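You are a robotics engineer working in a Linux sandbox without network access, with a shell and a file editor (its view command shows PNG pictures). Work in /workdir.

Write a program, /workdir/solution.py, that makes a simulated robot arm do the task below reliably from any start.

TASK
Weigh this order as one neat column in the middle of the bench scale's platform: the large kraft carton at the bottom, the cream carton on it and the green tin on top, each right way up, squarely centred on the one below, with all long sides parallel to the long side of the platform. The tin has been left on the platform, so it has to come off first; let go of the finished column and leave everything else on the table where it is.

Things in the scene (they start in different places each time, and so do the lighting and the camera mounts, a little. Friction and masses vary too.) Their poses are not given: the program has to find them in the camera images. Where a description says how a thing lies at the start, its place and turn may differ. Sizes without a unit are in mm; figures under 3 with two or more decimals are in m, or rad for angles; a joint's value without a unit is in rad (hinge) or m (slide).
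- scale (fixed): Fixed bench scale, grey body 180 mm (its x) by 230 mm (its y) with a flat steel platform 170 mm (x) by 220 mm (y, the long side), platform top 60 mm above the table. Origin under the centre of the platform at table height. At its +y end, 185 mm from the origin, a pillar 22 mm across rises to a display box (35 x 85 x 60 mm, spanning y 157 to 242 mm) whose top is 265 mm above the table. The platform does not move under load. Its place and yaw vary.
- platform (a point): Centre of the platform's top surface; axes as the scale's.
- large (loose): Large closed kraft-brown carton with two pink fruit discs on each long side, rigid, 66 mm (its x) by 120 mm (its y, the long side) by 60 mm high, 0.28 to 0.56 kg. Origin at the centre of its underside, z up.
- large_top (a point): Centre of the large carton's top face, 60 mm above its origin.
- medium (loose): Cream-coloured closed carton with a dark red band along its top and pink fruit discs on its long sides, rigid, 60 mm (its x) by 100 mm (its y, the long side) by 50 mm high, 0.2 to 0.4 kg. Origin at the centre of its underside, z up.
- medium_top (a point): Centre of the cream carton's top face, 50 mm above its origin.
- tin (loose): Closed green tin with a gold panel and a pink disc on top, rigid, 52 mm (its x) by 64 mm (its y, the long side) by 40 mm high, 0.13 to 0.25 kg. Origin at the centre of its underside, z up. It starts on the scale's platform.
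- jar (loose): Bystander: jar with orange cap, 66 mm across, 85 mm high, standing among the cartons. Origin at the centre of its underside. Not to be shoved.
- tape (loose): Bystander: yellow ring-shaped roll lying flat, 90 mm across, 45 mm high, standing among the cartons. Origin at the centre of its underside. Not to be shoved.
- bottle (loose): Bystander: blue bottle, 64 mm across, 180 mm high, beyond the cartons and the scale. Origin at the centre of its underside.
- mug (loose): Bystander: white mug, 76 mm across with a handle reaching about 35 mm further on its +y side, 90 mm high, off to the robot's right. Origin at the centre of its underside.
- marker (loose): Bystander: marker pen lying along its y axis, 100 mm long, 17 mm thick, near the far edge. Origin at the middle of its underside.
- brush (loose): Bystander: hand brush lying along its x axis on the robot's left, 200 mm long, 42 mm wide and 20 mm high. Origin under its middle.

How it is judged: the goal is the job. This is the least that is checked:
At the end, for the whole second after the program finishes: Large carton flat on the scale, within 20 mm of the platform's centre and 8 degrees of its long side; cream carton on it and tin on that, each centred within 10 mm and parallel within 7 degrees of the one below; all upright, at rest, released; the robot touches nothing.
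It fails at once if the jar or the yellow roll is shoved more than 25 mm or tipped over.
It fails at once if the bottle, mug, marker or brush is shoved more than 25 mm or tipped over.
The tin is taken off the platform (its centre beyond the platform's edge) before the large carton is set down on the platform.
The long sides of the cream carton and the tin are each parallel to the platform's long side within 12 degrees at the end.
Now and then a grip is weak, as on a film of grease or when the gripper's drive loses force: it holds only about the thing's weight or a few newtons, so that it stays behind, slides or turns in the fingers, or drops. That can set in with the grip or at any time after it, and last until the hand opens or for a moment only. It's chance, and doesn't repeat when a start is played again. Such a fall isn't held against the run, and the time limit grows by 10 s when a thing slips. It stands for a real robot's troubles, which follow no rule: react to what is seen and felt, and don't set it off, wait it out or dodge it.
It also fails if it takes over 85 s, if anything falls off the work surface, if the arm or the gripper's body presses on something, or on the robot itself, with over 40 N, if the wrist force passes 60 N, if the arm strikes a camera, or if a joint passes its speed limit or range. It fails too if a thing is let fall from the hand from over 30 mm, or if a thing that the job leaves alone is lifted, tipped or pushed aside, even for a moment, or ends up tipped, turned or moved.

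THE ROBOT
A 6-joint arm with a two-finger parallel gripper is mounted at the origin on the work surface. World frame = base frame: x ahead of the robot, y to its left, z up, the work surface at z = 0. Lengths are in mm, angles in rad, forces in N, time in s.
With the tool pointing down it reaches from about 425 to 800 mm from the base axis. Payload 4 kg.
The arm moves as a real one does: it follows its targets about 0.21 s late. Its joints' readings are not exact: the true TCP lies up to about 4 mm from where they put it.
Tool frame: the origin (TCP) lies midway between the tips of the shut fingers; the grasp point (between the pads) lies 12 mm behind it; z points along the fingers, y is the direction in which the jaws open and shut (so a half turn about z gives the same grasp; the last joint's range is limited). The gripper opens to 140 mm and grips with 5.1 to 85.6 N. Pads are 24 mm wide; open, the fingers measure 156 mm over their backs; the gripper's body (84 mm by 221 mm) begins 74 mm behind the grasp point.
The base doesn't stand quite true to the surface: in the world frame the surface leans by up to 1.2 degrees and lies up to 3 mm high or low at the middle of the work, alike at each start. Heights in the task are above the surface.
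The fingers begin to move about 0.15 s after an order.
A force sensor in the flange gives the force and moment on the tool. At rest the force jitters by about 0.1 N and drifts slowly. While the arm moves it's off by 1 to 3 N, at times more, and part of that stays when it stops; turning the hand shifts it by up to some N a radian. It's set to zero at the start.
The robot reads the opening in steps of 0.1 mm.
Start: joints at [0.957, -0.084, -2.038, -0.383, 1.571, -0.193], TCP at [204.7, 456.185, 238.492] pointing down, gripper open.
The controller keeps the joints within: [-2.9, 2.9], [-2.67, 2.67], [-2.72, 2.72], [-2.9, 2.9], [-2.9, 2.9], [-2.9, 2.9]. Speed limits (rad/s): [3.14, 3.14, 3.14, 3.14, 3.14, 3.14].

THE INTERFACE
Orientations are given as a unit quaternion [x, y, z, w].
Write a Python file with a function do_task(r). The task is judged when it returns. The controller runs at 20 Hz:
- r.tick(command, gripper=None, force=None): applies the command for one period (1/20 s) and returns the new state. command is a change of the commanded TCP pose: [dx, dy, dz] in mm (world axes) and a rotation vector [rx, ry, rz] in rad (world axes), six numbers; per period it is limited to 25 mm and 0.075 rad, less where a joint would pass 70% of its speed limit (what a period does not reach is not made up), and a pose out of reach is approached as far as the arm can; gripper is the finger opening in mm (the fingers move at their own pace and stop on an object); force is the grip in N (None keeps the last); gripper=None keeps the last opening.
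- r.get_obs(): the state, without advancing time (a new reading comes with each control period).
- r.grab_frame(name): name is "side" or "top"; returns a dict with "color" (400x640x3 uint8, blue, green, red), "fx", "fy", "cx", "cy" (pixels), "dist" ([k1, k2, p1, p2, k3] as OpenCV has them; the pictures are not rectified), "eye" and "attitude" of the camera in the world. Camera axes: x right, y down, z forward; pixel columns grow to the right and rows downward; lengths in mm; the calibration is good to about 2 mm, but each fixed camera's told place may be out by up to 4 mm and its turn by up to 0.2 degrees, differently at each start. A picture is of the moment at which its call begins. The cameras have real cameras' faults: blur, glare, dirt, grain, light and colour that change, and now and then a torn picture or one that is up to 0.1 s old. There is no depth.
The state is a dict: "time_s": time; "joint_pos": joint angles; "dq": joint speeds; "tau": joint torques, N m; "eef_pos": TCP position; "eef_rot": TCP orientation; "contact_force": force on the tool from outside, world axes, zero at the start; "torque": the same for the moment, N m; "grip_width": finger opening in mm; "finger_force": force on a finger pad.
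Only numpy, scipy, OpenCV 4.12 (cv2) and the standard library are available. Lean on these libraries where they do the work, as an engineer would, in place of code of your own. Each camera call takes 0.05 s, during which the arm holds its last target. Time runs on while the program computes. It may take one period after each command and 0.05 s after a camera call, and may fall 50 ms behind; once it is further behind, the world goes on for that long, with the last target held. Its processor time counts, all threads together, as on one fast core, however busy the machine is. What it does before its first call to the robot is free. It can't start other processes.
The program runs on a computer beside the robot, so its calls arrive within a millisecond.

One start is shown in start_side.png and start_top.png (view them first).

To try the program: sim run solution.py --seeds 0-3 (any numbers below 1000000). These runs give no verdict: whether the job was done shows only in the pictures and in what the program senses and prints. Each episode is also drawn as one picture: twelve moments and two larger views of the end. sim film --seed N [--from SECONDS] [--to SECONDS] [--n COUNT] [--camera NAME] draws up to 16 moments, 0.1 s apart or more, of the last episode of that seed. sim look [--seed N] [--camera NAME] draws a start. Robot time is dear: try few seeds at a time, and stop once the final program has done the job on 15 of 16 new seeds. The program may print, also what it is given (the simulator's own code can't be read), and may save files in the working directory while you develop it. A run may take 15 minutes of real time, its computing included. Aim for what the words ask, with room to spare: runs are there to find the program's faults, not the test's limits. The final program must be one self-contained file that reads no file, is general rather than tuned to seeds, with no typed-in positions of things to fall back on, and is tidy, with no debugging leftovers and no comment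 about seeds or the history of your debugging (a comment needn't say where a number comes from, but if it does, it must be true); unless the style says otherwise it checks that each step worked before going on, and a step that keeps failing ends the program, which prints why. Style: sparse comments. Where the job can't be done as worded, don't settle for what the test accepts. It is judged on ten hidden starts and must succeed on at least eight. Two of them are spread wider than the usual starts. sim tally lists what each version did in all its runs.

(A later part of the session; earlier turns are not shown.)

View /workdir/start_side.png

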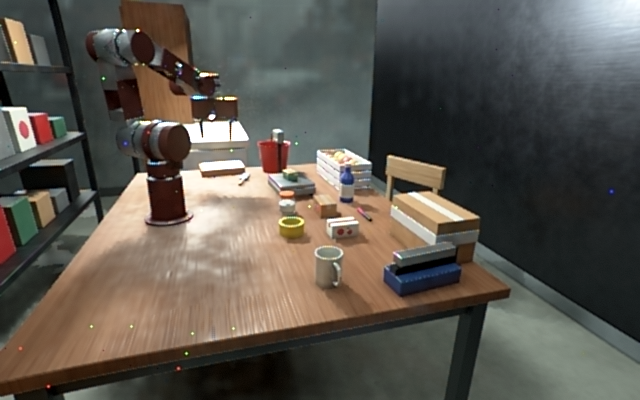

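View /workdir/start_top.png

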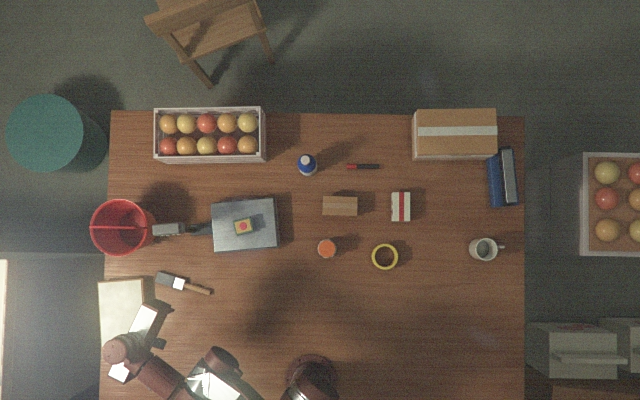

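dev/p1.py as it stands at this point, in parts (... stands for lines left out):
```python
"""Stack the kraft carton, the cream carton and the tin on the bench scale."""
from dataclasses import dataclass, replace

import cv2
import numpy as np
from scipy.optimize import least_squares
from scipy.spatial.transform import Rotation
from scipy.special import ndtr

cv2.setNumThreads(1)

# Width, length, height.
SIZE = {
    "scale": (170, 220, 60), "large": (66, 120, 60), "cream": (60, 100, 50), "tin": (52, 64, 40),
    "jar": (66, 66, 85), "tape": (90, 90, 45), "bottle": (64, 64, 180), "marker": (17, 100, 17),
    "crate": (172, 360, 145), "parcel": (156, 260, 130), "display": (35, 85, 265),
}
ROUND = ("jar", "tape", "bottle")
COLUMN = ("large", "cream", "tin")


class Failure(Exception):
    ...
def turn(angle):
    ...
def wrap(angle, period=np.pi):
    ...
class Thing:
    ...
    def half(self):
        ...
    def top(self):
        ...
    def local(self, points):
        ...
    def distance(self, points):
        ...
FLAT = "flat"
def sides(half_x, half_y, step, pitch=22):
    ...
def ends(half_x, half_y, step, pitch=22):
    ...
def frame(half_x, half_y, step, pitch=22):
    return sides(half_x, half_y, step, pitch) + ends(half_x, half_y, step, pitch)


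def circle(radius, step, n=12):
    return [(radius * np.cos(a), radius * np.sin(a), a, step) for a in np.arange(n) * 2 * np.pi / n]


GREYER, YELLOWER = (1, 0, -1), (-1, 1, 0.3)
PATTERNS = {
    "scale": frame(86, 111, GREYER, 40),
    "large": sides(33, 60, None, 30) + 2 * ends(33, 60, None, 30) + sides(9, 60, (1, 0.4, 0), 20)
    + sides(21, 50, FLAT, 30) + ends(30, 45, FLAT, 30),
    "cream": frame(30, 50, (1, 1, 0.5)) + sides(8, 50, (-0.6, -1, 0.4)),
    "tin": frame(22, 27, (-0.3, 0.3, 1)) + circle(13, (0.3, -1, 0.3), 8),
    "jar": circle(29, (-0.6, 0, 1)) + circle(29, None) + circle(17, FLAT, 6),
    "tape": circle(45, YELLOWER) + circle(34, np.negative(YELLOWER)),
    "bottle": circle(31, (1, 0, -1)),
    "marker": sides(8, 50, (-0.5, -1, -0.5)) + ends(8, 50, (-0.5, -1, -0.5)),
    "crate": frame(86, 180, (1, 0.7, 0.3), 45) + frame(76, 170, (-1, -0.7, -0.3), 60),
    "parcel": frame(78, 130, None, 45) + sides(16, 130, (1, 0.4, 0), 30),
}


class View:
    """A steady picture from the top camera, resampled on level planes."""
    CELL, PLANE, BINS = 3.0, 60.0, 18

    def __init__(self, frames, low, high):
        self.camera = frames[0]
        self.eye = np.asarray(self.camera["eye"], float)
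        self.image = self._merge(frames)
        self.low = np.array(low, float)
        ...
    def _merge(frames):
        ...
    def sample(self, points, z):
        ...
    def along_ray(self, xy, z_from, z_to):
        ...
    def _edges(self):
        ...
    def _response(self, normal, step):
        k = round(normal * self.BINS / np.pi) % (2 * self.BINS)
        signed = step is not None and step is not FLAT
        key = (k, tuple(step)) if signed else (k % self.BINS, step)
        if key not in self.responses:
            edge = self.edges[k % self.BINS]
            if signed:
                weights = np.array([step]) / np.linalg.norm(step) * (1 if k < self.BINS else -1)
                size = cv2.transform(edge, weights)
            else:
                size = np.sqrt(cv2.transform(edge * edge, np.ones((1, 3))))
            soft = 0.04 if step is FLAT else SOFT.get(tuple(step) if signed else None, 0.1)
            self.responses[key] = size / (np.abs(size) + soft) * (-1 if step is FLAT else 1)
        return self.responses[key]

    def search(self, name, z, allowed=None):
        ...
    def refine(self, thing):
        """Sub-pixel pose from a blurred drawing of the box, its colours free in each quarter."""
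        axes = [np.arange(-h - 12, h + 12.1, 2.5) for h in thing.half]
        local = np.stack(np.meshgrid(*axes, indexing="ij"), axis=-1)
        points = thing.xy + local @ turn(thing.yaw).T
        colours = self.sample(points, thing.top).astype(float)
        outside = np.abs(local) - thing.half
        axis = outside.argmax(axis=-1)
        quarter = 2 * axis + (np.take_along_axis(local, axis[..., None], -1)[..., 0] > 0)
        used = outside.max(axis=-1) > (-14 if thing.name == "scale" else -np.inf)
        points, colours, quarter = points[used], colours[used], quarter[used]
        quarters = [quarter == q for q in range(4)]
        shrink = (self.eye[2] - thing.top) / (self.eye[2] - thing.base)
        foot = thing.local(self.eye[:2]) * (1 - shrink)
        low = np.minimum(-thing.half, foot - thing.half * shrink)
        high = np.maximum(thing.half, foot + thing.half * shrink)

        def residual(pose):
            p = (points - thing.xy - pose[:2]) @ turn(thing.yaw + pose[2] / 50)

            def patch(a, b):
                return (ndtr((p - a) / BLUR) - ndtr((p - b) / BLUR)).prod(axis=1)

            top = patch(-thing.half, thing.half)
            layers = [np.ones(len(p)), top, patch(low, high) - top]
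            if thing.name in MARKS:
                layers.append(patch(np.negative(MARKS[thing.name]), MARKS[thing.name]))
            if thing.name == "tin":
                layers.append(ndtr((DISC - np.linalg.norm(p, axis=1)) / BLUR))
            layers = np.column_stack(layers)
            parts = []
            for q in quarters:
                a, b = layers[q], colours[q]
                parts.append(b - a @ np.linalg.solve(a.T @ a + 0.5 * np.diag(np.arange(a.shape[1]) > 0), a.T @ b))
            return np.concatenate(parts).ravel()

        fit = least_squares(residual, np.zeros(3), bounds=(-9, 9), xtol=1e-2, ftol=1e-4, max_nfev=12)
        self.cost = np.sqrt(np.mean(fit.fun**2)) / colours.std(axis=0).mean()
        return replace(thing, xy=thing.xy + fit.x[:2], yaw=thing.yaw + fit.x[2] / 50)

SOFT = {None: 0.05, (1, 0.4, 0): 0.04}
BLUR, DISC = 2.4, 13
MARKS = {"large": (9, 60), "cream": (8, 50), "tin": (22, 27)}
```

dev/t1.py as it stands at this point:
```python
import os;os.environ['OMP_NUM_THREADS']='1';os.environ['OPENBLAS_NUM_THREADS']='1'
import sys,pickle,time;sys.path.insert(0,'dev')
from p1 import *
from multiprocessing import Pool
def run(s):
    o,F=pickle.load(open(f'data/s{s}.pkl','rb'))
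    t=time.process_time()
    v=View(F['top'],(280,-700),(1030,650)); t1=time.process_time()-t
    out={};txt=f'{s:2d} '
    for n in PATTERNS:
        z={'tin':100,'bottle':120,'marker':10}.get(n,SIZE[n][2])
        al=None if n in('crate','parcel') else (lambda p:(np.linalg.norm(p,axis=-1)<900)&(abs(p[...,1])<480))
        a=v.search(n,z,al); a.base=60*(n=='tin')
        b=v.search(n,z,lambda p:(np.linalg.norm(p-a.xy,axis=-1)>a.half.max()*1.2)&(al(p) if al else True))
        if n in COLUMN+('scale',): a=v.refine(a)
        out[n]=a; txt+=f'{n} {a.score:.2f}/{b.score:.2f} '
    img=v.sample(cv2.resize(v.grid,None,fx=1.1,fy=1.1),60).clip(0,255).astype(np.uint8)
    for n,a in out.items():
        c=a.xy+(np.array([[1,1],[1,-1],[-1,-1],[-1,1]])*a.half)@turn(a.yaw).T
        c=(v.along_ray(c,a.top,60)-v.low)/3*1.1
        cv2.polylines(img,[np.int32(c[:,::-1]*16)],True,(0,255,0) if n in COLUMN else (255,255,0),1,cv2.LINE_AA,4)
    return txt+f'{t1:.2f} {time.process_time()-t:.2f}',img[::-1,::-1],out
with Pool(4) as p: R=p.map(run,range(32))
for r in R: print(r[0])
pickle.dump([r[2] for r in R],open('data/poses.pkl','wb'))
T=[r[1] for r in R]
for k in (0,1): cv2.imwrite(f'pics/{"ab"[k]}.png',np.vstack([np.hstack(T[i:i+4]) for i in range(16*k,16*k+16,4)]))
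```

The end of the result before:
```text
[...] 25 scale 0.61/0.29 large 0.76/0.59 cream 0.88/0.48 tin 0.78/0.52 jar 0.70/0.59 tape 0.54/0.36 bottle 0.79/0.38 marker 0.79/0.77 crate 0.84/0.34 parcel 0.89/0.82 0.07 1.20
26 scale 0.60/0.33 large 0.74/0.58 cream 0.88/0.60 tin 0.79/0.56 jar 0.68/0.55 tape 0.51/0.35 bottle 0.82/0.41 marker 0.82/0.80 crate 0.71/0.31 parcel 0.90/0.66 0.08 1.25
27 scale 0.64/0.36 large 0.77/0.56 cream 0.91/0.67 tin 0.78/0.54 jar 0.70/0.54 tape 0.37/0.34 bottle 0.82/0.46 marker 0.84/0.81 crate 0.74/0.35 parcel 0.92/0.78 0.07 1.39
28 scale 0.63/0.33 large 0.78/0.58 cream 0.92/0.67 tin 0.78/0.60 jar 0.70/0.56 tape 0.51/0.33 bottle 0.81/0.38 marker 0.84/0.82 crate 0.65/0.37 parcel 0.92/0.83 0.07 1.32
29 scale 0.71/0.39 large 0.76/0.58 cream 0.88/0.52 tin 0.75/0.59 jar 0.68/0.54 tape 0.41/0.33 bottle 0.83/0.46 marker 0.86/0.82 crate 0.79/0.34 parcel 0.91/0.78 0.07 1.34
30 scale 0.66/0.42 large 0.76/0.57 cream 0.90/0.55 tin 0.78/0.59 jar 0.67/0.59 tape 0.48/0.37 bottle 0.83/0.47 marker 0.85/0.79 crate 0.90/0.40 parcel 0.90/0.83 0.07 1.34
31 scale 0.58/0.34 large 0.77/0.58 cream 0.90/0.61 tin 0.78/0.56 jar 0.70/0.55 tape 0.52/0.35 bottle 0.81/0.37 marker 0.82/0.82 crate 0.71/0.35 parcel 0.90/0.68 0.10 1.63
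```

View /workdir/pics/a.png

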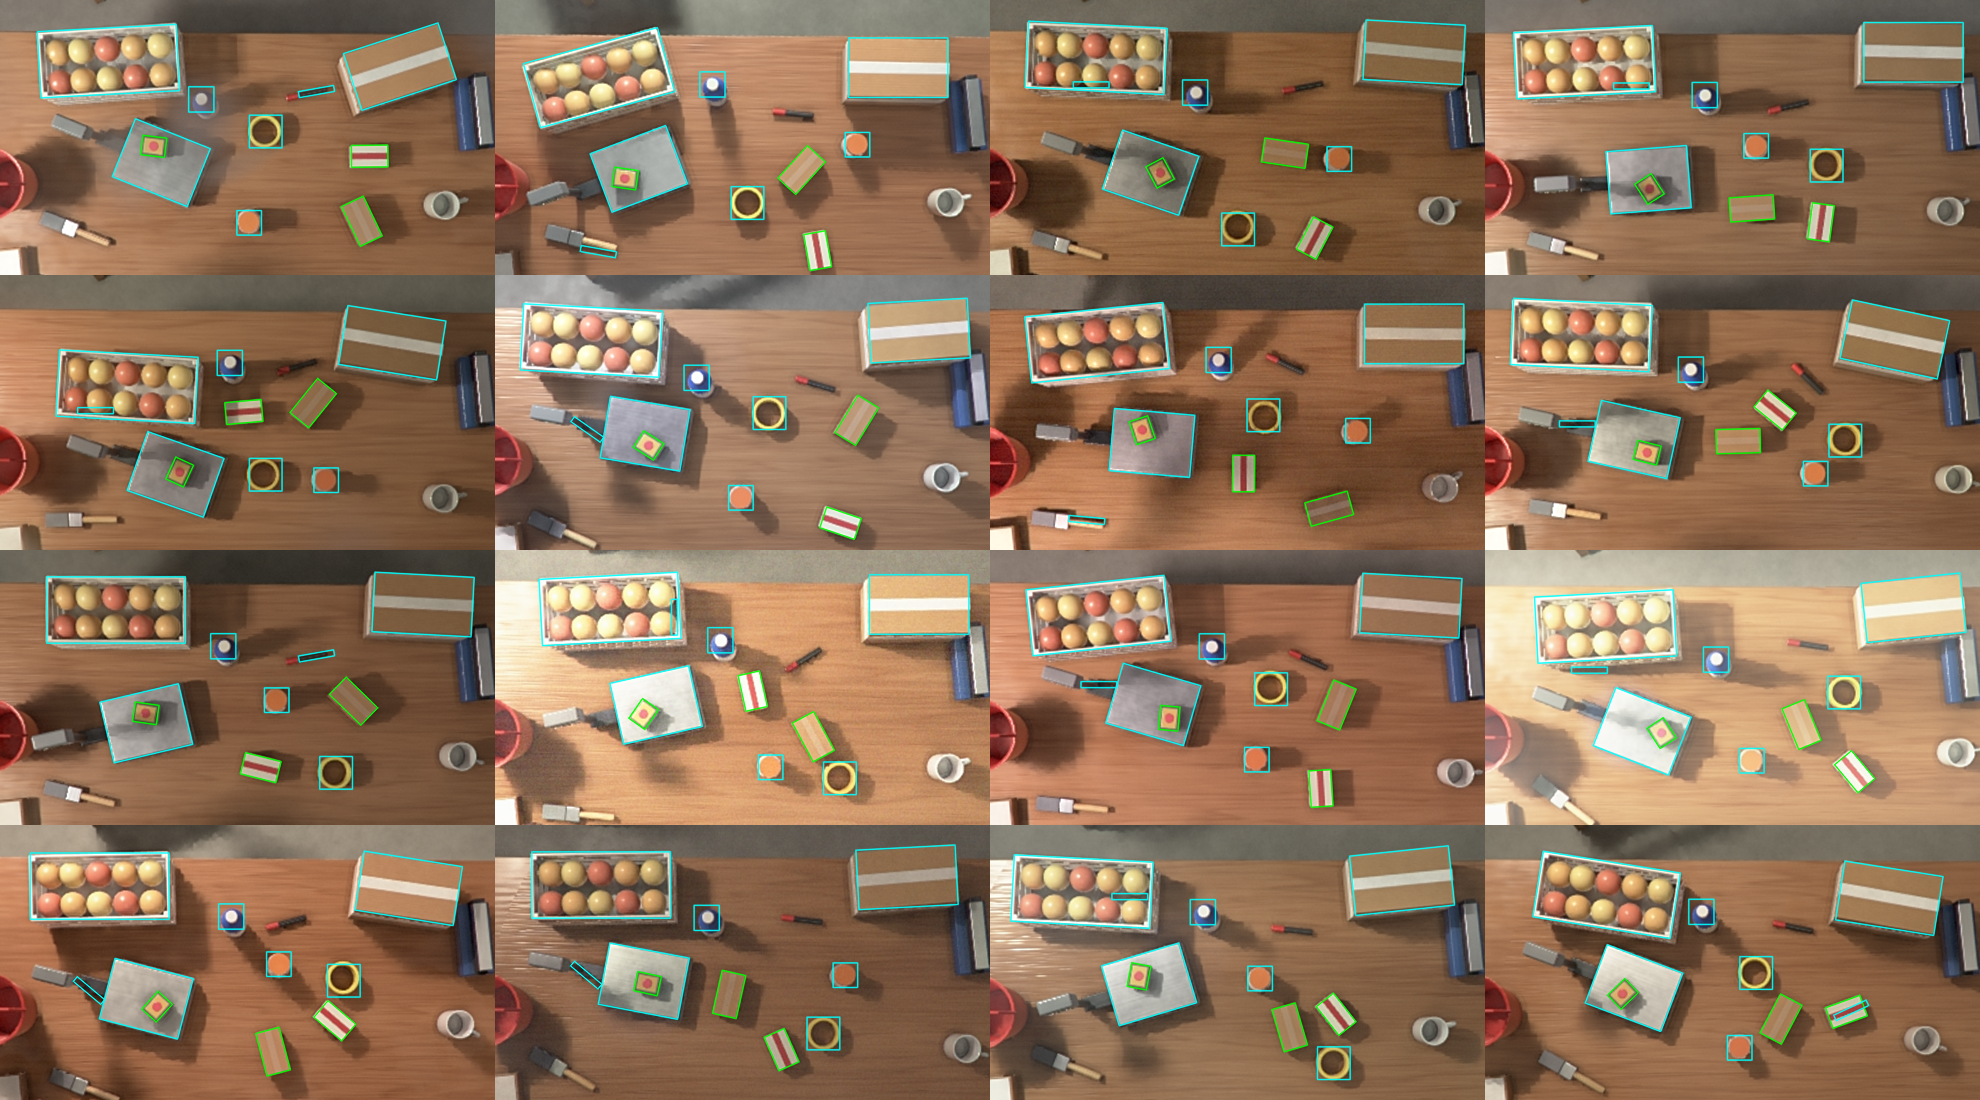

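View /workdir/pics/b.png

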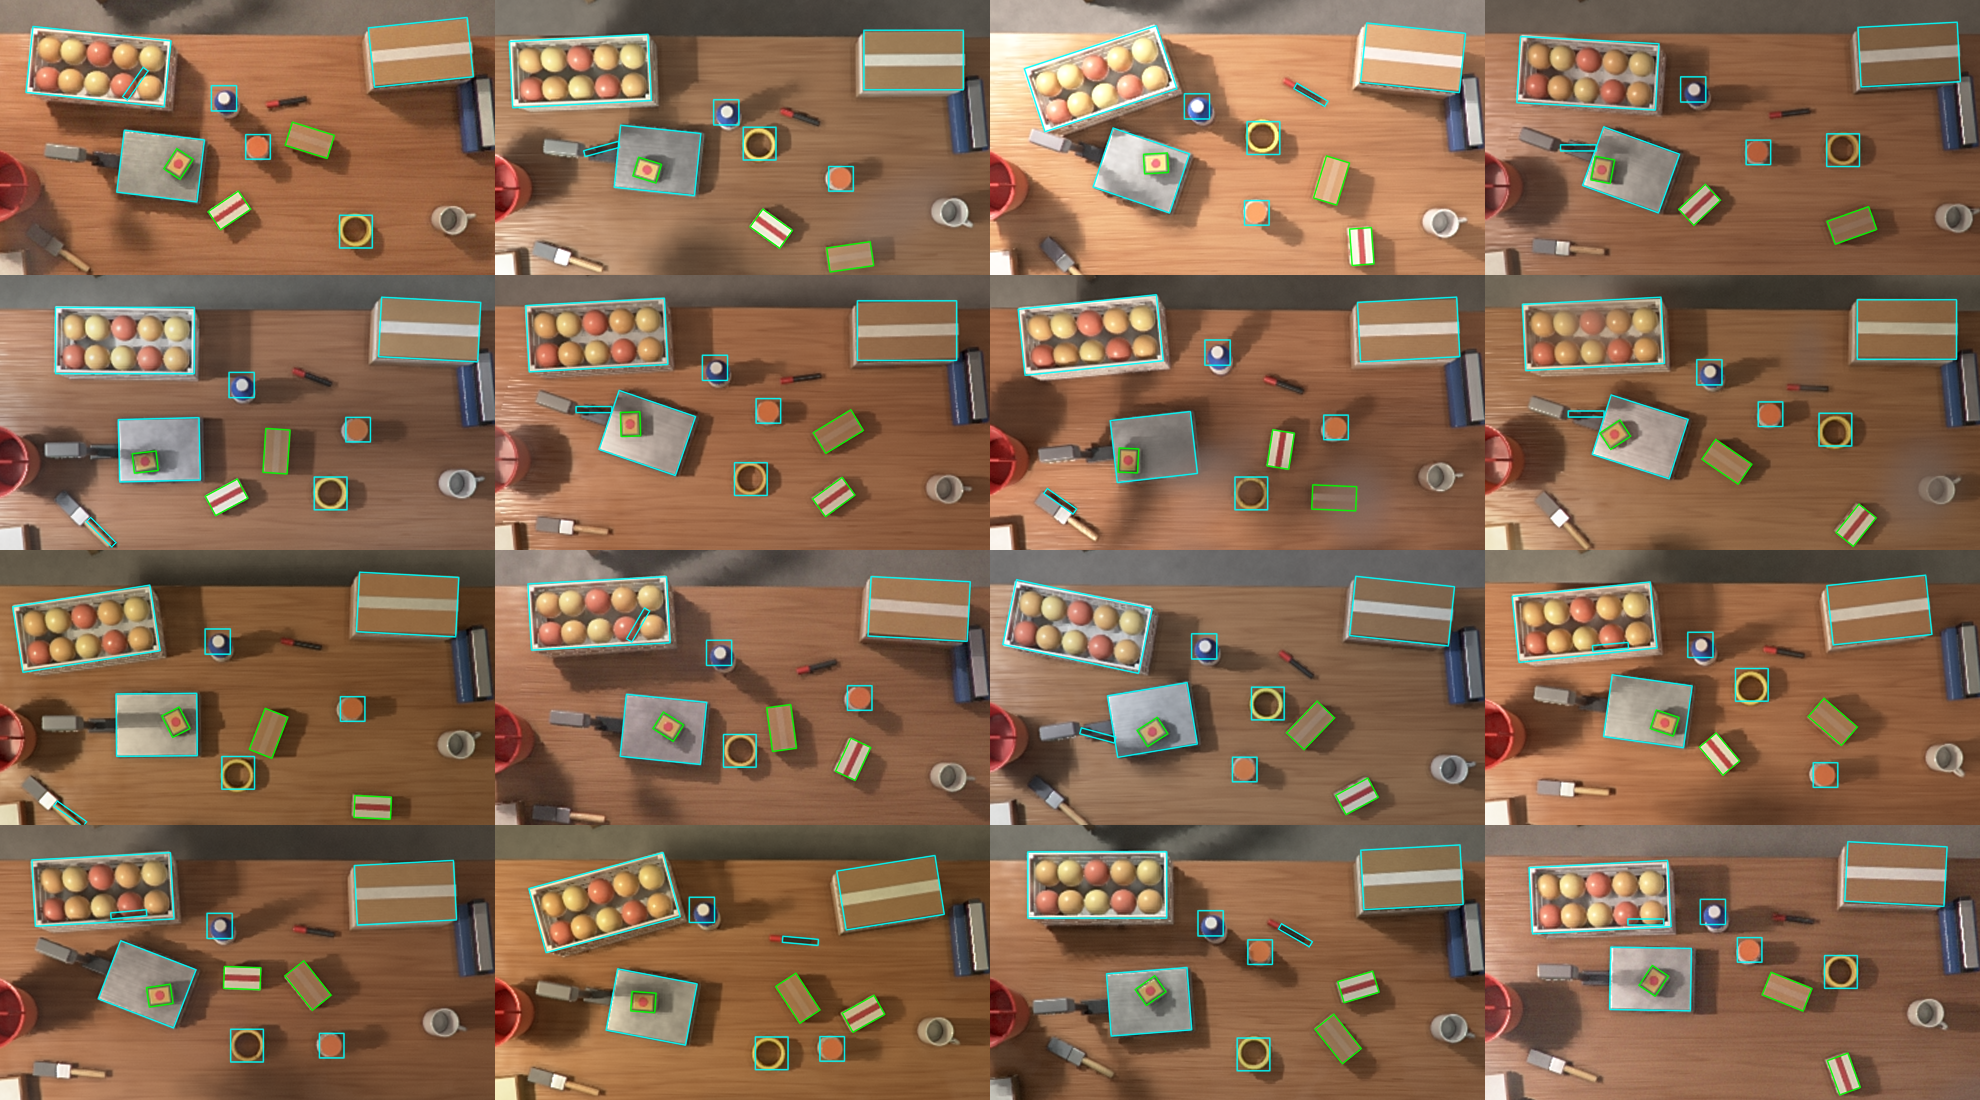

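```bash
cd /workdir; python3 - <<'E'
s=open('dev/p1.py').read()
s=s[:s.index('SOFT = {None')]
s=s.replace(', "marker": (17, 100, 17),',',').replace('''    "marker": sides(8, 50, (-0.5, -1, -0.5)) + ends(8, 50, (-0.5, -1, -0.5)),\n''','')
s=s.replace('GREYER, YELLOWER = (1, 0, -1), (-1, 1, 0.3)','GREYER, YELLOWER, PALER = (1, 0, -1), (-0.6, 1, 0.1), (1, 0.4, 0)')
s=s.replace('(1, 0.4, 0), 20)','PALER, 20)').replace('(1, 0.4, 0), 30)','PALER, 30)')
s=s.replace('0.04 if step is FLAT else SOFT.get(tuple(step) if signed else None, 0.1)','0.1 if signed and step is not PALER else 0.04')
s=s.replace('''        self.cost = np.sqrt(np.mean(fit.fun**2)) / colours.std(axis=0).mean()\n''','')
s=s.replace('''

class View:''','''
MARKS = {"large": (9, 60), "cream": (8, 50), "tin": (22, 27)}  # half sizes of tape, band and panel
DISC, BLUR = 13, 2.4
MIN_SCORE = {"scale": 0.35, "large": 0.55, "cream": 0.7, "tin": 0.6, "jar": 0.4, "tape": 0.3,
             "bottle": 0.4, "crate": 0.5, "parcel": 0.7}


class View:''')
s=s.rstrip()+'''

    def clutter(self, radius):
        """The strongest edge within the radius of each grid point."""
        strength = np.max([np.abs(e).max(axis=-1) for e in self.edges[::3]], axis=0)
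        n = 2 * int(radius / self.CELL) + 1
        return cv2.dilate(strength, cv2.getStructuringElement(cv2.MORPH_ELLIPSE, (n, n)))


# ---------------------------------------------------------------- arm

PERIOD = 0.05
SHOULDER_OFFSET, WRIST_RANGE = 95, 2.65
MIN_RADIUS, MAX_RADIUS = 435, 790
TRAVEL_Z = 290
LOOKOUT = 455 * np.array([np.cos(0.95), np.sin(0.95)])  # here the arm hides nothing from the top camera
GRIP_FORCE = 40
BUMP_FORCE = 18


class Mishap(Exception):
    """A step went wrong in a way that a fresh look and another try may mend."""


def pointing_down(yaw):
    return Rotation.from_quat([np.cos(yaw / 2), np.sin(yaw / 2), 0, 0])


def progress(duration, ramp):
    """Share of a move done after each period, with smooth ramps of speed at both ends."""
    t = np.arange(PERIOD / 2, duration, PERIOD)
    speed = np.sin(np.pi / 2 * np.minimum(np.minimum(t, duration - t) / ramp, 1)) ** 2 + 1e-6
    return np.cumsum(speed) / speed.sum()


def arc(start, end, s, bulge=0.0):
    """Points of a path that swings round the base."""
    (r0, a0), (r1, a1) = ((np.hypot(*p), np.arctan2(p[1], p[0])) for p in (start, end))
    radius, angle = r0 + (r1 - r0) * s + bulge * np.sin(np.pi * s), a0 + (a1 - a0) * s
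    return np.column_stack([radius * np.cos(angle), radius * np.sin(angle)])


def wrist_yaw(xy, yaw, near):
    """Of the yaws half a turn apart, the one nearest to `near` that the last joint can reach at xy."""
    neutral = np.arctan2(xy[1], xy[0]) - np.arcsin(SHOULDER_OFFSET / np.hypot(*xy))
    options = neutral + wrap(yaw - neutral) + np.pi * np.arange(-1, 2)
    options = options[np.abs(options - neutral) < WRIST_RANGE]
    return options[np.abs(options - near).argmin()]


class Arm:
    def __init__(self, robot):
        self.robot = robot
        self.state = robot.get_obs()
        self.goal = self.position.copy()
        x_axis = Rotation.from_quat(self.state["eef_rot"]).apply([1, 0, 0])
        self.yaw = np.arctan2(x_axis[1], x_axis[0])
        self.held_width = None

    @property
    def position(self):
        return np.asarray(self.state["eef_pos"], float)

    @property
    def force(self):
        return np.asarray(self.state["contact_force"], float)

    def tick(self, goal=None, yaw=None, opening=None):
        goal = self.goal if goal is None else np.array(goal, float)
        yaw = self.yaw if yaw is None else yaw
        self.state = self.robot.tick([*(goal - self.goal), 0, 0, yaw - self.yaw], opening, GRIP_FORCE)
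        self.goal, self.yaw = goal, yaw
        if self.held_width is not None and self.state["grip_width"] < self.held_width - 8:
            self.held_width = None
            raise Mishap("it slipped out of the fingers")

    def wait(self, seconds):
        for _ in range(round(seconds / PERIOD)):
            self.tick()

    def move(self, xy=None, z=None, yaw=None, speed=430, ramp=0.35, bulge=0.0, guarded=True):
        start, start_yaw = self.goal, self.yaw
        xy = start[:2] if xy is None else xy
        rise = 0 if z is None else z - start[2]
        swing = 0 if yaw is None else yaw - start_yaw
        path = arc(start[:2], xy, np.linspace(0, 1, 21), bulge)
        length = np.hypot(20 * np.linalg.norm(np.diff(path, axis=0), axis=1).max(), rise)
        cruise = max(length / speed, abs(swing) / 1.35, PERIOD)
        ramp = min(ramp, np.sqrt(cruise * ramp))
        shares = progress(max(cruise, ramp) + ramp, ramp)
        rest = self.force
        for s, point in zip(shares, arc(start[:2], xy, shares, bulge)):
            self.tick([*point, start[2] + s * rise], start_yaw + s * swing)
            if guarded and np.linalg.norm(self.force - rest) > BUMP_FORCE:
                self.back_off()
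                raise Mishap("the hand met something")

    def back_off(self):
        """Take back the part of the command that the arm has not followed yet."""
        stop = self.position
        while (gap := np.linalg.norm(stop - self.goal)) > 1e-6:
            self.tick(self.goal + (stop - self.goal) * min(1, 24 / gap))

    def settle(self):
        """Wait for rest, then trim away sag and whatever the controller did not make up."""
        for _ in range(4):
            self.wait(0.15)
            for _ in range(20):
                if np.abs(self.state["dq"]).max() < 0.012:
                    break
                self.tick()
            shift = self.goal - self.position
            twist = (pointing_down(self.yaw) * Rotation.from_quat(self.state["eef_rot"]).inv()).as_rotvec()
            size = max(np.linalg.norm(shift) / 10, np.linalg.norm(twist) / 0.04)
            self.state = self.robot.tick(list(np.r_[shift, twist] / max(size, 1)))
            if size < 0.5:
                return
            self.wait(0.15)
        raise Mishap("the arm did not reach its pose")

    def grip(self, width):
        self.tick(opening=0)
        widths = []
        for _ in range(50):
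            self.tick()
            widths.append(self.state["grip_width"])
            if len(widths) > 6 and np.ptp(widths[-3:]) < 0.25:
                break
        if abs(widths[-1] - width) > 6:
            raise Mishap(f"the fingers shut to {widths[-1]:.0f} mm, not {width:.0f} mm")
        self.held_width = widths[-1]

    def release(self, opening):
        self.held_width = None
        self.tick(opening=opening)
        for _ in range(30):
            if self.state["grip_width"] > opening - 3:
                return
            self.tick()

    def touch_down(self, lowest, speed=22):
        """Sink until the load is carried from below."""
        recent = [self.force[2]]
        while self.goal[2] > lowest:
            self.tick(self.goal - [0, 0, speed * PERIOD])
            if self.force[2] - np.median(recent[-12:]) > 6:
                self.tick([*self.goal[:2], self.position[2]])
                self.wait(0.1)
                return
            recent.append(self.force[2])
        raise Mishap("nothing was felt under the load")


# ---------------------------------------------------------------- planning

TIP_HEIGHT = {"large": 22, "cream": 20, "tin": 16}  # fingertips above the thing's underside
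BODY_RISE = 86
BODY = np.array([(x, y) for x in np.linspace(-42, 42, 5) for y in np.linspace(-111, 111, 13)])


@dataclass
class Grasp:
    twist: float  # tool yaw less the thing's yaw
    width: float
    opening: float
    shift: np.ndarray  # TCP in the thing's frame
    tip: float


def hand_clearance(thing, grasp, obstacles):
    """Least gap between the open hand at this grasp and the obstacles."""
    centre = thing.xy + turn(thing.yaw) @ grasp.shift
    reach = np.linspace(grasp.width / 2 + 4, grasp.opening / 2 + 8, 3)
    fingers = np.array([(x, side * y) for x in (-12, 0, 12) for side in (1, -1) for y in reach])
    z = thing.base + grasp.tip
    gaps = [np.inf]
    for points, bottom in ((fingers, z), (BODY, z + BODY_RISE)):
        points = centre + points @ turn(thing.yaw + grasp.twist).T
        gaps += [max(o.distance(points).min(), bottom - o.top) for o in obstacles]
    return min(gaps)


def choose_grasp(thing, target, obstacles):
    options = []
    for axis, twist in ((0, np.pi / 2), (1, 0.0)):
        width = 2 * thing.half[axis]
        slack = min(thing.half[1 - axis] - 20, 18)
        for gap, along, lift in product((20, 14, 9), (0, 0.5, -0.5, 1, -1), (0, 9)):
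            if width + 2 * gap <= 140:
                shift = np.roll([0, along * slack], axis)
                grasp = Grasp(twist, width, width + 2 * gap, shift, TIP_HEIGHT[thing.name] + lift)
                clearance = min(hand_clearance(t, grasp, obstacles) for t in (thing, target))
                merit = min(clearance, 18) - 0.5 * (20 - gap) - 0.3 * abs(along * slack) - 0.4 * lift - 2 * axis
                options.append((merit, clearance, grasp))
    _, clearance, grasp = max(options, key=lambda option: option[0])
    if clearance < 0:
        raise Failure(f"no room for the hand at the {thing.name}")
    return grasp


def choose_route(thing, target, obstacles):
    """Bulge of the path and height of the load's underside: short, low and not over other things."""
    s = np.linspace(0, 1, 40)
    radius = np.hypot(*thing.half) + 12
    options = []
    for bulge in range(-160, 101, 20):
        path = arc(thing.xy, target.xy, s, bulge)
        reach = np.linalg.norm(path, axis=1)
        if bulge and not (min(MIN_RADIUS, *reach[[0, -1]]) <= reach.min() and reach.max() <= MAX_RADIUS):
            continue
        height, overlap = max(thing.base, target.base) + 35, 0.0
        for o in obstacles:
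            gap = o.distance(path)
            if gap.min() < radius:
                height = max(height, o.top + 35)
            elif gap.min() < 130:
                height = max(height, o.top + 20 - BODY_RISE - TIP_HEIGHT[thing.name])
            if o.distance(target.xy) > 0 and o.distance(thing.xy) > 0:
                overlap += np.maximum(radius - gap.min(), 0)
        length = np.linalg.norm(np.diff(path, axis=0), axis=1).sum()
        options.append((length + 3 * height + 3 * overlap, bulge, height))
    return min(options)[1:]


class Calibration:
    """Offset from camera to arm coordinates, linear in the place, learnt from where things land."""
    PRIOR = np.tile([6.0, 1.5, 1.5], 2)

    def __init__(self):
        self.rows, self.values, self.weights = [], [], np.zeros(6)

    @staticmethod
    def _basis(xy):
        return np.kron(np.eye(2), [1, *(xy - [(MIN_RADIUS + MAX_RADIUS) / 2, 0]) / 300])

    def to_arm(self, xy):
        return xy + self._basis(xy) @ self.weights

    def learn(self, seen_before, pick, place, seen_after):
        """The jaws centre a thing between them; its offset along the pads is carried over."""
        kept = np.outer(turn(place[2])[:, 0], turn(pick[2])[:, 0])
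        self.rows.append(self._basis(seen_after) - kept @ self._basis(seen_before))
        self.values.append(place[:2] + kept @ (seen_before - pick[:2]) - seen_after)
        a, b = np.vstack(self.rows), np.concatenate(self.values)
        self.weights = least_squares(lambda w: np.r_[a @ w - b, w / self.PRIOR], self.weights,
                                     loss="soft_l1", f_scale=2).x


# ---------------------------------------------------------------- the job

TIME_LIMIT, MOVE_TIME = 85, 13
MAX_TRIES = 4


class Job:
    def __init__(self, robot):
        self.robot = robot
        self.arm = Arm(robot)
        self.calibration = Calibration()
        self.things = {}
        self.view = None

    def photograph(self, count, low, high):
        self.view = View([self.robot.grab_frame("top") for _ in range(count)], low, high)

    def others(self, name):
        return [t for t in self.things.values() if t.name != name]

    def survey(self):
        self.photograph(12, (250, -700), (1030, 650))
        for name in ("crate", "parcel", "scale", "tin", "cream", "bottle", "tape", "jar", "large"):
            def allowed(p):
                if name == "tin":
                    return self.things["scale"].distance(p) < 0
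                free = np.linalg.norm(p, axis=-1) < (np.inf if name in ("crate", "parcel", "bottle") else 850)
                for other in self.things.values():
                    free &= other.distance(p) > 20
                return free

            base = self.things["scale"].top if name == "tin" else 0
            z = 120 if name == "bottle" else base + SIZE[name][2]
            thing = replace(self.view.search(name, z, allowed), base=base)
            if thing.score >= MIN_SCORE[name]:
                self.things[name] = self.view.refine(thing) if name in COLUMN + ("scale",) else thing
            elif name not in ("crate", "parcel"):
                raise Failure(f"the {name} was not found")
        scale = self.things["scale"]
        candidates = [scale.xy + side * 200 * turn(scale.yaw)[:, 1] for side in (1, -1)]
        self.things["display"] = Thing("display", max(candidates, key=self.greyness), scale.yaw)

    def greyness(self, xy):
        patch = xy + np.mgrid[-10:11:5, -10:11:5].T
        blue, _, red = self.view.sample(patch, SIZE["display"][2]).mean(axis=(0, 1))
        return -abs(np.log((blue + 8) / (red + 8)))

    def support(self, name, xy):
        """What a thing at xy stands on; None for the table."""
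        lower = [self.things[n] for n in ("scale",) + COLUMN[:COLUMN.index(name)]]
        return max((t for t in lower if t.distance(xy) < 0), key=lambda t: t.top, default=None)

    def load_on(self, name):
        for upper in COLUMN[COLUMN.index(name) + 1:] if name in COLUMN else COLUMN:
            support = self.support(upper, self.things[upper].xy)
            if support and support.name == name:
                return upper
        return None

    def locate(self, name):
        """Find a thing where it is expected, or else anywhere in reach."""
        expected = self.things[name]
        fixed = [t for t in self.others(name) if t.name not in COLUMN + ("scale",)]
        found = self.view.search(name, expected.top, lambda p: np.linalg.norm(p - expected.xy, axis=-1) < 30)
        z = expected.top
        if found.score < 0.85 * expected.score:
            z = SIZE[name][2] + 40
            found = self.view.search(name, z, lambda p: np.all([t.distance(p) > 0 for t in fixed], axis=0))
        support = self.support(name, self.view.along_ray(found.xy, z, SIZE[name][2] + 60))
        base = support.top if support else 0.0
        xy = self.view.along_ray(found.xy, z, base + SIZE[name][2])
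        found = self.view.search(name, base + SIZE[name][2], lambda p: np.linalg.norm(p - xy, axis=-1) < 12)
        if found.score < MIN_SCORE[name]:
            raise Failure(f"the {name} is not to be seen right way up")
        return self.view.refine(replace(found, base=base))

    def look(self, next_yaw=None):
        arm = self.arm
        arm.move(z=TRAVEL_Z, guarded=False)
        arm.move(LOOKOUT, yaw=wrist_yaw(LOOKOUT, arm.yaw, arm.yaw))
        arm.wait(0.15)
        self.photograph(8, (250, -560), (860, 480))
        for name in reversed(COLUMN):
            if not self.load_on(name):
                self.things[name] = self.locate(name)

    def parking(self, name):
        """A bare spot near by. The quarter turn reveals the camera's offset along both axes."""
        thing = self.things[name]
        points = self.view.along_ray(self.view.grid, View.PLANE, 0)
        reach = np.linalg.norm(points, axis=-1)
        cost = np.linalg.norm(points - thing.xy, axis=-1) + 800 * self.view.clutter(60)
        for other in self.others(name):
            room = 140 if other.top > 100 else 100 if other.name in COLUMN else 80
            cost += 20 * np.maximum(room - other.distance(points), 0)
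        hidden = np.linalg.norm(points - LOOKOUT, axis=-1) < 150
        cost[(reach < MIN_RADIUS) | (reach > MAX_RADIUS - 60) | (points[..., 0] < 320) | hidden] = np.inf
        spot = points[np.unravel_index(cost.argmin(), cost.shape)]
        return replace(thing, xy=spot, yaw=thing.yaw + np.pi / 2, base=0.0)

    def transfer(self, thing, target):
        """Move a thing; returns the tool's x, y and yaw at the grip and at the release."""
        arm = self.arm
        obstacles = self.others(thing.name)
        target = replace(target, yaw=thing.yaw + wrap(target.yaw - thing.yaw))
        grasp = choose_grasp(thing, target, obstacles)
        bulge, height = choose_route(thing, target, obstacles)
        pick_xy = self.calibration.to_arm(thing.xy) + turn(thing.yaw) @ grasp.shift
        if np.hypot(*pick_xy) > MAX_RADIUS + 20:
            raise Failure(f"the {thing.name} is out of reach")
        pick_yaw = wrist_yaw(pick_xy, thing.yaw + grasp.twist, arm.yaw)
        place_yaw = wrist_yaw(target.xy, target.yaw + grasp.twist, pick_yaw)
        place_xy = self.calibration.to_arm(target.xy) + turn(thing.yaw + place_yaw - pick_yaw) @ grasp.shift
        try:
            arm.tick(opening=grasp.opening)
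            arm.move(z=TRAVEL_Z)
            arm.move(pick_xy, yaw=pick_yaw)
            arm.move(z=thing.top + 30)
            arm.settle()
            arm.move(z=thing.base + grasp.tip, speed=80, ramp=0.2)
            arm.wait(0.15)
            arm.grip(grasp.width)
            pick = np.r_[arm.position[:2], arm.yaw]
            arm.move(z=height + grasp.tip, speed=200)
            arm.move(place_xy, yaw=place_yaw, speed=300, ramp=0.5, bulge=bulge)
            arm.move(z=target.base + grasp.tip + 35, speed=200)
            arm.settle()
            arm.touch_down(target.base + grasp.tip - 25)
            place = np.r_[arm.position[:2], arm.yaw]
            self.things[thing.name] = target
        finally:
            arm.release(grasp.opening)
        return pick, place

    def misplacement(self, name):
        """Distance and angle from the place in the column; infinite when on the wrong support."""
        thing = self.things[name]
        below = self.things[(("scale",) + COLUMN)[COLUMN.index(name)]]
        if thing.base != below.top:
            return np.inf, np.inf
        return np.linalg.norm(thing.xy - below.xy), np.degrees(abs(wrap(thing.yaw - below.yaw)))

    def next_move(self):
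        for level, name in enumerate(COLUMN):
            distance, angle = self.misplacement(name)
            spare = TIME_LIMIT - self.arm.state["time_s"] - MOVE_TIME * (len(COLUMN) - level)
            slack = 1 if spare > 0 and not self.load_on(name) else 1.8
            if distance < slack * (7 if name == "large" else 4.5) and angle < slack * 3:
                continue
            below = self.things[(("scale",) + COLUMN)[level]]
            for upper in reversed(COLUMN[level + 1:]):
                if self.things[upper].base > 0:
                    return self.things[upper], self.parking(upper)
            return self.things[name], replace(self.things[name], xy=below.xy, yaw=below.yaw, base=below.top)
        return None

    def run(self):
        self.survey()
        tries = Counter()
        while move := self.next_move():
            thing, target = move
            tries[thing.name, target.base] += 1
            if tries[thing.name, target.base] > MAX_TRIES:
                raise Failure(f"the {thing.name} is still out of place after {MAX_TRIES} tries")
            try:
                tool_poses = self.transfer(thing, target)
            except Mishap as mishap:
                print(f"Moving the {thing.name}: {mishap}.")
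                tool_poses = None
            self.look()
            seen = self.things[thing.name]
            if tool_poses and seen.base == target.base and np.linalg.norm(seen.xy - target.xy) < 30:
                self.calibration.learn(thing.xy, *tool_poses, seen.xy)
        for name in COLUMN:
            print("{}: {:.1f} mm and {:.1f} degrees from the one below.".format(name, *self.misplacement(name)))


def do_task(r):
    try:
        Job(r).run()
    except (Failure, Mishap) as reason:
        print(f"Stopped: {reason}.")
'''
s=s.replace('from dataclasses import dataclass, replace\n','from collections import Counter\nfrom dataclasses import dataclass, replace\nfrom itertools import product\n').replace('def look(self, next_yaw=None)','def look(self)')
open('solution.py','w').write(s)
E
cat > dev/log.py <<'E'

import pickle as _pk, time as _tm
class _R:
    def __init__(s,r): s.r=r; s.L=[]; s.F=[]; s.E=[]; s.t=0
    def get_obs(s): return s.r.get_obs()
    def tick(s,c,gripper=None,force=None):
        o=s.r.tick(c,gripper,force); s.L.append((o,np.array(c),gripper)); s.t=o['time_s']; return o
    def grab_frame(s,n):
        f=s.r.grab_frame(n); s.F.append((s.t,n,f)); return f
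_do=do_task
def _fmt(t): return f"{t.name}({t.xy[0]:.1f},{t.xy[1]:.1f},{np.degrees(wrap(t.yaw)):.1f},b{t.base:.0f},s{t.score:.2f})"
def do_task(r):
    R=_R(r)
    tr,lk,td,cg=Job.transfer,Job.look,Arm.touch_down,choose_grasp
    def transfer(s,a,b,*k):
        print(f"{R.t:.1f} {_fmt(a)} -> {_fmt(b)} e={(s.calibration.to_arm(a.xy)-a.xy).round(1)}")
        s._n=a.name; return tr(s,a,b,*k)
    def look(s,*a):
        lk(s,*a); print(f"   {R.t:.1f} seen {_fmt(s.things[s._n])}")
    def touch(s,lo,*a,**k):
        x=td(s,lo,*a,**k); print(f"   {R.t:.1f} touch dz={s.position[2]-lo-25:.1f} w={s.held_width}"); return x
    def grasp(*a):
        g=cg(*a)
        if g.twist==0 or g.shift.any() or g.opening-g.width<40: print('   ',g)
        return g
    Job.transfer,Job.look,Arm.touch_down=transfer,look,touch; globals()['choose_grasp']=grasp
    try: _do(R)
    finally:
        n=f"/workdir/data/run_{_tm.time_ns()}.pkl"; _pk.dump((R.L,R.F),open(n,'wb')); print(n)
E
cat > dev/run.sh <<'E'
cd /workdir; cat solution.py dev/log.py > dev/logged.py; sim run dev/logged.py --seeds $1 > /tmp/o; grep -v 'data/run_' /tmp/o | sed 's/(forces smoothed.*limit)//'
python3 - <<'P'
import re,os
for b in re.split(r'(?m)^seed ',open('/tmp/o').read())[1:]:
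    m=re.search(r'data/run_\d+.pkl',b)
    if m: os.rename(m[0],f"data/r{b.split(':')[0]}.pkl")
P
E
cat > dev/t2.py <<'E'
import os;os.environ['OMP_NUM_THREADS']='1';os.environ['OPENBLAS_NUM_THREADS']='1'
import sys,pickle,time,itertools;sys.path.insert(0,'.')
from solution import *
from multiprocessing import Pool
class Fake:
    def __init__(s,n): s.o,F=pickle.load(open(f'data/s{n}.pkl','rb')); s.F={k:itertools.cycle(v) for k,v in F.items()}
    def get_obs(s): return s.o
    def grab_frame(s,n): return next(s.F[n])
def run(s):
    j=Job(Fake(s)); t=time.process_time(); j.survey(); T=j.things
    txt=f"{s:2d} {time.process_time()-t:.2f} "+' '.join(f"{n[:3]}{a.score:.2f}" for n,a in T.items())+f" d{T['display'].xy.round()}"
    p=j.parking('tin'); txt+=f" park{p.xy.round()}"; sc=T['scale']
    for n,tg in (('tin',p),('large',replace(T['large'],xy=sc.xy,yaw=sc.yaw,base=60)),('cream',replace(T['cream'],xy=sc.xy,yaw=sc.yaw,base=120))):
        t=time.process_time()
        g=choose_grasp(T[n],tg,j.others(n)); r=choose_route(T[n],tg,j.others(n))
        txt+=f"\n      {n} r={np.hypot(*T[n].xy):.0f} w{g.width:.0f}/{g.opening:.0f} {g.shift} tip{g.tip} clr {hand_clearance(T[n],g,j.others(n)):.0f},{hand_clearance(tg,g,j.others(n)):.0f} {r} {time.process_time()-t:.2f}s"
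        T[n]=tg
    return txt
with Pool(4) as p: print('\n'.join(p.map(run,range(32))))
E
python3 dev/t2.py
```

```text
 0 1.52 cra0.62 par0.93 sca0.51 tin0.76 cre0.91 bot0.56 tap0.75 jar0.71 lar0.76 dis0.00 d[659. 395.] park[440. 292.]
      tin r=664 w52/92 [0. 0.] tip16 clr 16,42 (-20, 95) 0.07s
      large r=543 w66/106 [0 0] tip22 clr 63,22 (-40, 95) 0.05s
      cream r=703 w100/140 [0. 0.] tip20 clr 73,20 (-120, 155) 0.07s
 1 1.37 cra0.71 par0.92 sca0.58 tin0.79 cre0.88 bot0.81 tap0.78 jar0.71 lar0.77 dis0.00 d[498. 444.] park[565.  52.]
      tin r=611 w52/92 [0. 0.] tip16 clr 16,27 (-20, 183.0) 0.07s
      large r=595 w66/106 [0 0] tip22 clr 62,22 (40, 95) 0.05s
      cream r=415 w60/100 [0 0] tip20 clr 88,20 (100, 155) 0.07s
 2 1.31 cra0.67 par0.91 sca0.65 tin0.78 cre0.88 bot0.83 tap0.70 jar0.68 lar0.77 dis0.00 d[623. 400.] park[397. 250.]
      tin r=584 w52/92 [0. 0.] tip16 clr 16,34 (-20, 95) 0.04s
      large r=631 w66/106 [0 0] tip22 clr 71,22 (-20, 95) 0.03s
      cream r=447 w60/100 [0 0] tip20 clr 61,20 (0, 155) 0.04s
 3 1.06 cra0.79 par0.92 sca0.62 tin0.79 cre0.87 bot0.81 tap0.74 jar0.71 lar0.78 dis0.00 d[523. 402.] park[365. 238.]
      tin r=548 w52/92 [0. 0.] tip16 clr 16,32 (0, 95) 0.04s
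      large r=467 w66/106 [0 0] tip22 clr 24,22 (-20, 95) 0.04s
      cream r=500 w60/100 [0 0] tip20 clr 73,20 (-60, 155) 0.05s
 4 1.18 cra0.75 par0.92 sca0.67 tin0.77 cre0.92 bot0.79 tap0.73 jar0.70 lar0.79 dis0.00 d[551. 358.] park[ 348. -264.]
      tin r=514 w52/92 [0. 0.] tip16 clr 16,17 (-20, 95) 0.06s
      large r=710 w66/106 [0 0] tip22 clr 58,22 (-40, 95) 0.03s
      cream r=656 w100/140 [0. 0.] tip20 clr 4,20 (-60, 155) 0.05s
 5 1.07 cra0.71 par0.90 sca0.49 tin0.78 cre0.90 bot0.79 tap0.77 jar0.72 lar0.78 dis0.00 d[629. 437.] park[400. 250.]
      tin r=604 w52/92 [0. 0.] tip16 clr 16,42 (-20, 95) 0.04s
      large r=717 w66/106 [0 0] tip22 clr 79,22 (-140, 95) 0.03s
      cream r=459 w60/100 [0 0] tip20 clr 205,20 (-20, 155) 0.04s
 6 1.20 cra0.78 par0.93 sca0.64 tin0.79 cre0.90 bot0.81 tap0.72 jar0.67 lar0.78 dis0.00 d[588. 406.] park[408. 261.]
      tin r=644 w52/92 [0. 0.] tip16 clr 16,27 (-20, 95) 0.05s
      large r=479 w66/106 [0 0] tip22 clr 80,22 (-20, 95) 0.03s
      cream r=489 w60/100 [0 0] tip20 clr 46,20 (-20, 155) 0.05s
 7 1.08 cra0.72 par0.92 sca0.60 tin0.79 cre0.90 bot0.81 tap0.72 jar0.72 lar0.80 dis0.00 d[623. 437.] park[407. 223.]
      tin r=578 w52/92 [0. 0.] tip16 clr 16,42 (0, 95) 0.05s
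      large r=577 w66/106 [0 0] tip22 clr 46,22 (-20, 95) 0.04s
      cream r=677 w60/100 [0 0] tip20 clr 94,20 (-40, 155) 0.05s
 8 1.07 cra0.84 par0.94 sca0.66 tin0.79 cre0.91 bot0.80 tap0.73 jar0.72 lar0.75 dis0.00 d[510. 444.] park[390. 235.]
      tin r=630 w52/92 [0. 0.] tip16 clr 16,42 (-20, 95) 0.04s
      large r=693 w66/106 [0 0] tip22 clr 63,22 (-100, 120) 0.03s
      cream r=439 w60/100 [0 0] tip20 clr 44,20 (-40, 155) 0.04s
 9 1.07 cra0.81 par0.91 sca0.57 tin0.73 cre0.88 bot0.79 tap0.72 jar0.67 lar0.77 dis0.00 d[562. 404.] park[416. 310.]
      tin r=625 w52/92 [0. 0.] tip16 clr 16,33 (0, 183.0) 0.06s
      large r=564 w66/106 [0 0] tip22 clr 23,22 (-20, 95) 0.03s
      cream r=647 w60/100 [0 0] tip20 clr 46,20 (-20, 155) 0.05s
10 1.15 cra0.77 par0.92 sca0.66 tin0.79 cre0.88 bot0.82 tap0.73 jar0.70 lar0.77 dis0.00 d[663. 395.] park[430. 204.]
      tin r=589 w52/92 [0. 0.] tip16 clr 16,31 (0, 95) 0.05s
      large r=675 w66/106 [0 0] tip22 clr 63,22 (-80, 95) 0.03s
      cream r=456 w60/100 [0 0] tip20 clr 46,20 (0, 155) 0.05s
11 1.13 cra0.69 par0.86 sca0.48 tin0.70 cre0.84 bot0.75 tap0.71 jar0.64 lar0.74 dis0.00 d[607. 406.] park[372. 263.]
      tin r=552 w52/92 [0. 0.] tip16 clr 16,40 (-20, 95) 0.04s
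      large r=593 w66/106 [0 0] tip22 clr 23,22 (0, 95) 0.03s
      cream r=557 w60/100 [0 0] tip20 clr 99,20 (0, 155) 0.04s
12 1.07 cra0.73 par0.92 sca0.62 tin0.78 cre0.91 bot0.82 tap0.71 jar0.72 lar0.77 dis0.00 d[605. 443.] park[573.  24.]
      tin r=574 w52/92 [0. 0.] tip16 clr 16,17 (0, 95) 0.04s
      large r=422 w66/106 [0 0] tip22 clr 58,22 (-40, 95) 0.03s
      cream r=562 w60/100 [0 0] tip20 clr 22,20 (-140, 155) 0.04s
13 1.04 cra0.80 par0.91 sca0.49 tin0.76 cre0.89 bot0.80 tap0.75 jar0.73 lar0.75 dis0.00 d[640. 439.] park[421. 223.]
      tin r=635 w52/92 [0. 0.] tip16 clr 16,45 (-20, 95) 0.04s
      large r=567 w66/106 [0 0] tip22 clr 48,22 (-20, 95) 0.03s
      cream r=436 w60/100 [0 0] tip20 clr 20,20 (-60, 155) 0.04s
14 1.19 cra0.82 par0.90 sca0.50 tin0.77 cre0.91 bot0.79 tap0.74 jar0.72 lar0.76 dis0.00 d[537. 407.] park[393. 189.]
      tin r=657 w52/92 [0. 0.] tip16 clr 16,42 (-20, 95) 0.04s
      large r=506 w66/106 [0 0] tip22 clr 32,22 (-60, 95) 0.03s
      cream r=592 w60/100 [0 0] tip20 clr 50,20 (-100, 155) 0.04s
15 1.27 cra0.87 par0.91 sca0.66 tin0.77 cre0.90 bot0.82 tap0.75 jar0.71 lar0.75 dis0.00 d[655. 430.] park[406. 316.]
      tin r=625 w52/92 [0. 0.] tip16 clr 16,42 (0, 95) 0.05s
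      large r=524 w66/106 [0 0] tip22 clr 45,22 (0, 95) 0.03s
      cream r=620 w60/100 [0 0] tip20 clr 113,20 (-100, 155) 0.04s
16 1.21 cra0.75 par0.91 sca0.63 tin0.79 cre0.90 bot0.82 tap0.70 jar0.70 lar0.74 dis0.00 d[600. 409.] park[378. 224.]
      tin r=600 w52/92 [0. 0.] tip16 clr 16,42 (-20, 95) 0.04s
      large r=675 w66/106 [0 0] tip22 clr 53,22 (-60, 120) 0.03s
      cream r=455 w60/100 [0 0] tip20 clr 37,20 (-20, 155) 0.04s
17 1.09 cra0.80 par0.93 sca0.56 tin0.79 cre0.92 bot0.82 tap0.75 jar0.73 lar0.76 dis0.00 d[612. 404.] park[424. 198.]
      tin r=607 w52/92 [0. 0.] tip16 clr 16,42 (0, 95) 0.04s
      large r=458 w66/106 [0 0] tip22 clr 70,22 (-40, 95) 0.03s
      cream r=418 w60/100 [0 0] tip20 clr 80,20 (-40, 155) 0.04s
18 1.35 cra0.69 par0.89 sca0.61 tin0.78 cre0.87 bot0.83 tap0.73 jar0.66 lar0.76 dis0.00 d[628. 426.] park[552. -28.]
      tin r=611 w52/92 [0. 0.] tip16 clr 16,31 (-20, 95) 0.07s
      large r=606 w66/106 [0 0] tip22 clr 58,22 (-40, 95) 0.05s
      cream r=511 w60/100 [0 0] tip20 clr 150,20 (0, 155) 0.07s
19 1.38 cra0.63 par0.91 sca0.63 tin0.74 cre0.89 bot0.82 tap0.71 jar0.69 lar0.76 dis0.00 d[633. 439.] park[433. 375.]
      tin r=647 w64/104 [0. 0.] tip16 clr 16,42 (0, 183.0) 0.07s
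      large r=543 w66/106 [0 0] tip22 clr 63,22 (-80, 95) 0.05s
      cream r=474 w60/100 [0 0] tip20 clr 29,20 (-20, 155) 0.07s
20 1.16 cra0.84 par0.92 sca0.64 tin0.76 cre0.89 bot0.83 tap0.76 jar0.72 lar0.77 dis0.00 d[547. 414.] park[381. 244.]
      tin r=573 w52/92 [0. 0.] tip16 clr 16,42 (0, 183.0) 0.04s
      large r=558 w66/106 [0 0] tip22 clr 58,22 (-20, 95) 0.03s
      cream r=423 w60/100 [0 0] tip20 clr 33,20 (-20, 155) 0.04s
21 1.21 cra0.73 par0.91 sca0.66 tin0.77 cre0.89 bot0.81 tap0.72 jar0.70 lar0.78 dis0.00 d[662. 423.] park[471. 381.]
      tin r=676 w64/104 [0. 0.] tip16 clr 16,42 (0, 183.0) 0.05s
      large r=667 w66/106 [0 0] tip22 clr 58,22 (-60, 120) 0.04s
      cream r=505 w60/100 [0 0] tip20 clr 87,20 (0, 155) 0.04s
22 1.17 cra0.69 par0.92 sca0.56 tin0.76 cre0.91 bot0.82 tap0.72 jar0.72 lar0.64 dis0.00 d[537. 401.] park[388. 251.]
      tin r=584 w64/104 [0. 0.] tip16 clr 16,42 (0, 183.0) 0.04s
      large r=511 w66/106 [0 0] tip22 clr 46,22 (20, 95) 0.04s
      cream r=572 w60/100 [0 0] tip20 clr 21,20 (-20, 155) 0.04s
23 1.19 cra0.74 par0.92 sca0.68 tin0.74 cre0.88 bot0.81 tap0.70 jar0.72 lar0.78 dis0.00 d[648. 416.] park[431. 278.]
      tin r=656 w64/104 [0. 0.] tip16 clr 16,33 (0, 183.0) 0.04s
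      large r=519 w66/106 [0 0] tip22 clr 28,22 (-20, 95) 0.03s
      cream r=502 w60/100 [0 0] tip20 clr 107,20 (-100, 155) 0.04s
24 1.18 cra0.82 par0.92 sca0.69 tin0.77 cre0.91 bot0.81 tap0.70 jar0.69 lar0.77 dis0.00 d[550. 421.] park[387. 201.]
      tin r=581 w52/92 [0. 0.] tip16 clr 16,26 (-20, 95) 0.06s
      large r=535 w66/106 [0 0] tip22 clr 63,22 (-20, 95) 0.04s
      cream r=493 w60/100 [0 0] tip20 clr 124,20 (-40, 155) 0.06s
25 1.21 cra0.84 par0.91 sca0.61 tin0.78 cre0.88 bot0.79 tap0.76 jar0.71 lar0.76 dis0.00 d[560. 388.] park[357. 251.]
      tin r=571 w52/92 [0. 0.] tip16 clr 16,42 (-20, 95) 0.04s
      large r=559 w66/106 [0 0] tip22 clr 23,22 (40, 95) 0.03s
      cream r=564 w60/100 [0 0] tip20 clr 81,20 (40, 155) 0.04s
26 1.44 cra0.71 par0.91 sca0.60 tin0.79 cre0.88 bot0.82 tap0.76 jar0.69 lar0.75 dis0.00 d[532. 403.] park[371. 229.]
      tin r=568 w52/92 [0. 0.] tip16 clr 16,42 (-20, 95) 0.07s
      large r=595 w66/106 [0 0] tip22 clr 26,22 (-40, 95) 0.04s
      cream r=502 w60/100 [0 0] tip20 clr 184,20 (-40, 155) 0.04s
27 1.13 cra0.74 par0.93 sca0.64 tin0.78 cre0.91 bot0.82 tap0.72 jar0.70 lar0.78 dis0.00 d[617. 403.] park[419. 179.]
      tin r=576 w52/92 [0. 0.] tip16 clr 16,42 (0, 95) 0.04s
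      large r=635 w66/106 [0 0] tip22 clr 23,22 (-80, 95) 0.03s
      cream r=472 w60/100 [0 0] tip20 clr 46,20 (-20, 155) 0.04s
28 1.37 cra0.65 par0.92 sca0.63 tin0.78 cre0.92 bot0.81 tap0.75 jar0.71 lar0.78 dis0.00 d[666. 434.] park[412. 235.]
      tin r=599 w52/92 [0. 0.] tip16 clr 16,42 (0, 95) 0.07s
      large r=621 w66/106 [0 0] tip22 clr 58,22 (-80, 95) 0.05s
      cream r=612 w100/140 [0. 0.] tip20 clr 46,20 (-20, 155) 0.07s
29 1.38 cra0.79 par0.92 sca0.71 tin0.75 cre0.88 bot0.83 tap0.68 jar0.69 lar0.77 dis0.00 d[570. 418.] park[371. 258.]
      tin r=594 w52/92 [0. 0.] tip16 clr 16,42 (-20, 95) 0.07s
      large r=584 w66/106 [0 0] tip22 clr 59,22 (-40, 95) 0.05s
      cream r=626 w60/100 [0 0] tip20 clr 49,20 (-60, 155) 0.07s
30 1.26 cra0.90 par0.92 sca0.66 tin0.78 cre0.90 bot0.83 tap0.74 jar0.68 lar0.77 dis0.00 d[531. 414.] park[546.  -6.]
      tin r=610 w52/92 [0. 0.] tip16 clr 16,17 (-20, 95) 0.05s
      large r=537 w66/106 [0 0] tip22 clr 56,22 (0, 95) 0.03s
      cream r=688 w60/100 [0 0] tip20 clr 80,20 (-120, 155) 0.05s
31 1.21 cra0.71 par0.91 sca0.58 tin0.78 cre0.90 bot0.81 tap0.74 jar0.71 lar0.78 dis0.00 d[612. 397.] park[443. 188.]
      tin r=628 w52/92 [0. 0.] tip16 clr 16,28 (-20, 95) 0.05s
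      large r=600 w66/106 [0 0] tip22 clr 61,22 (-60, 95) 0.03s
      cream r=481 w60/100 [0 0] tip20 clr 179,20 (-80, 155) 0.05s
```

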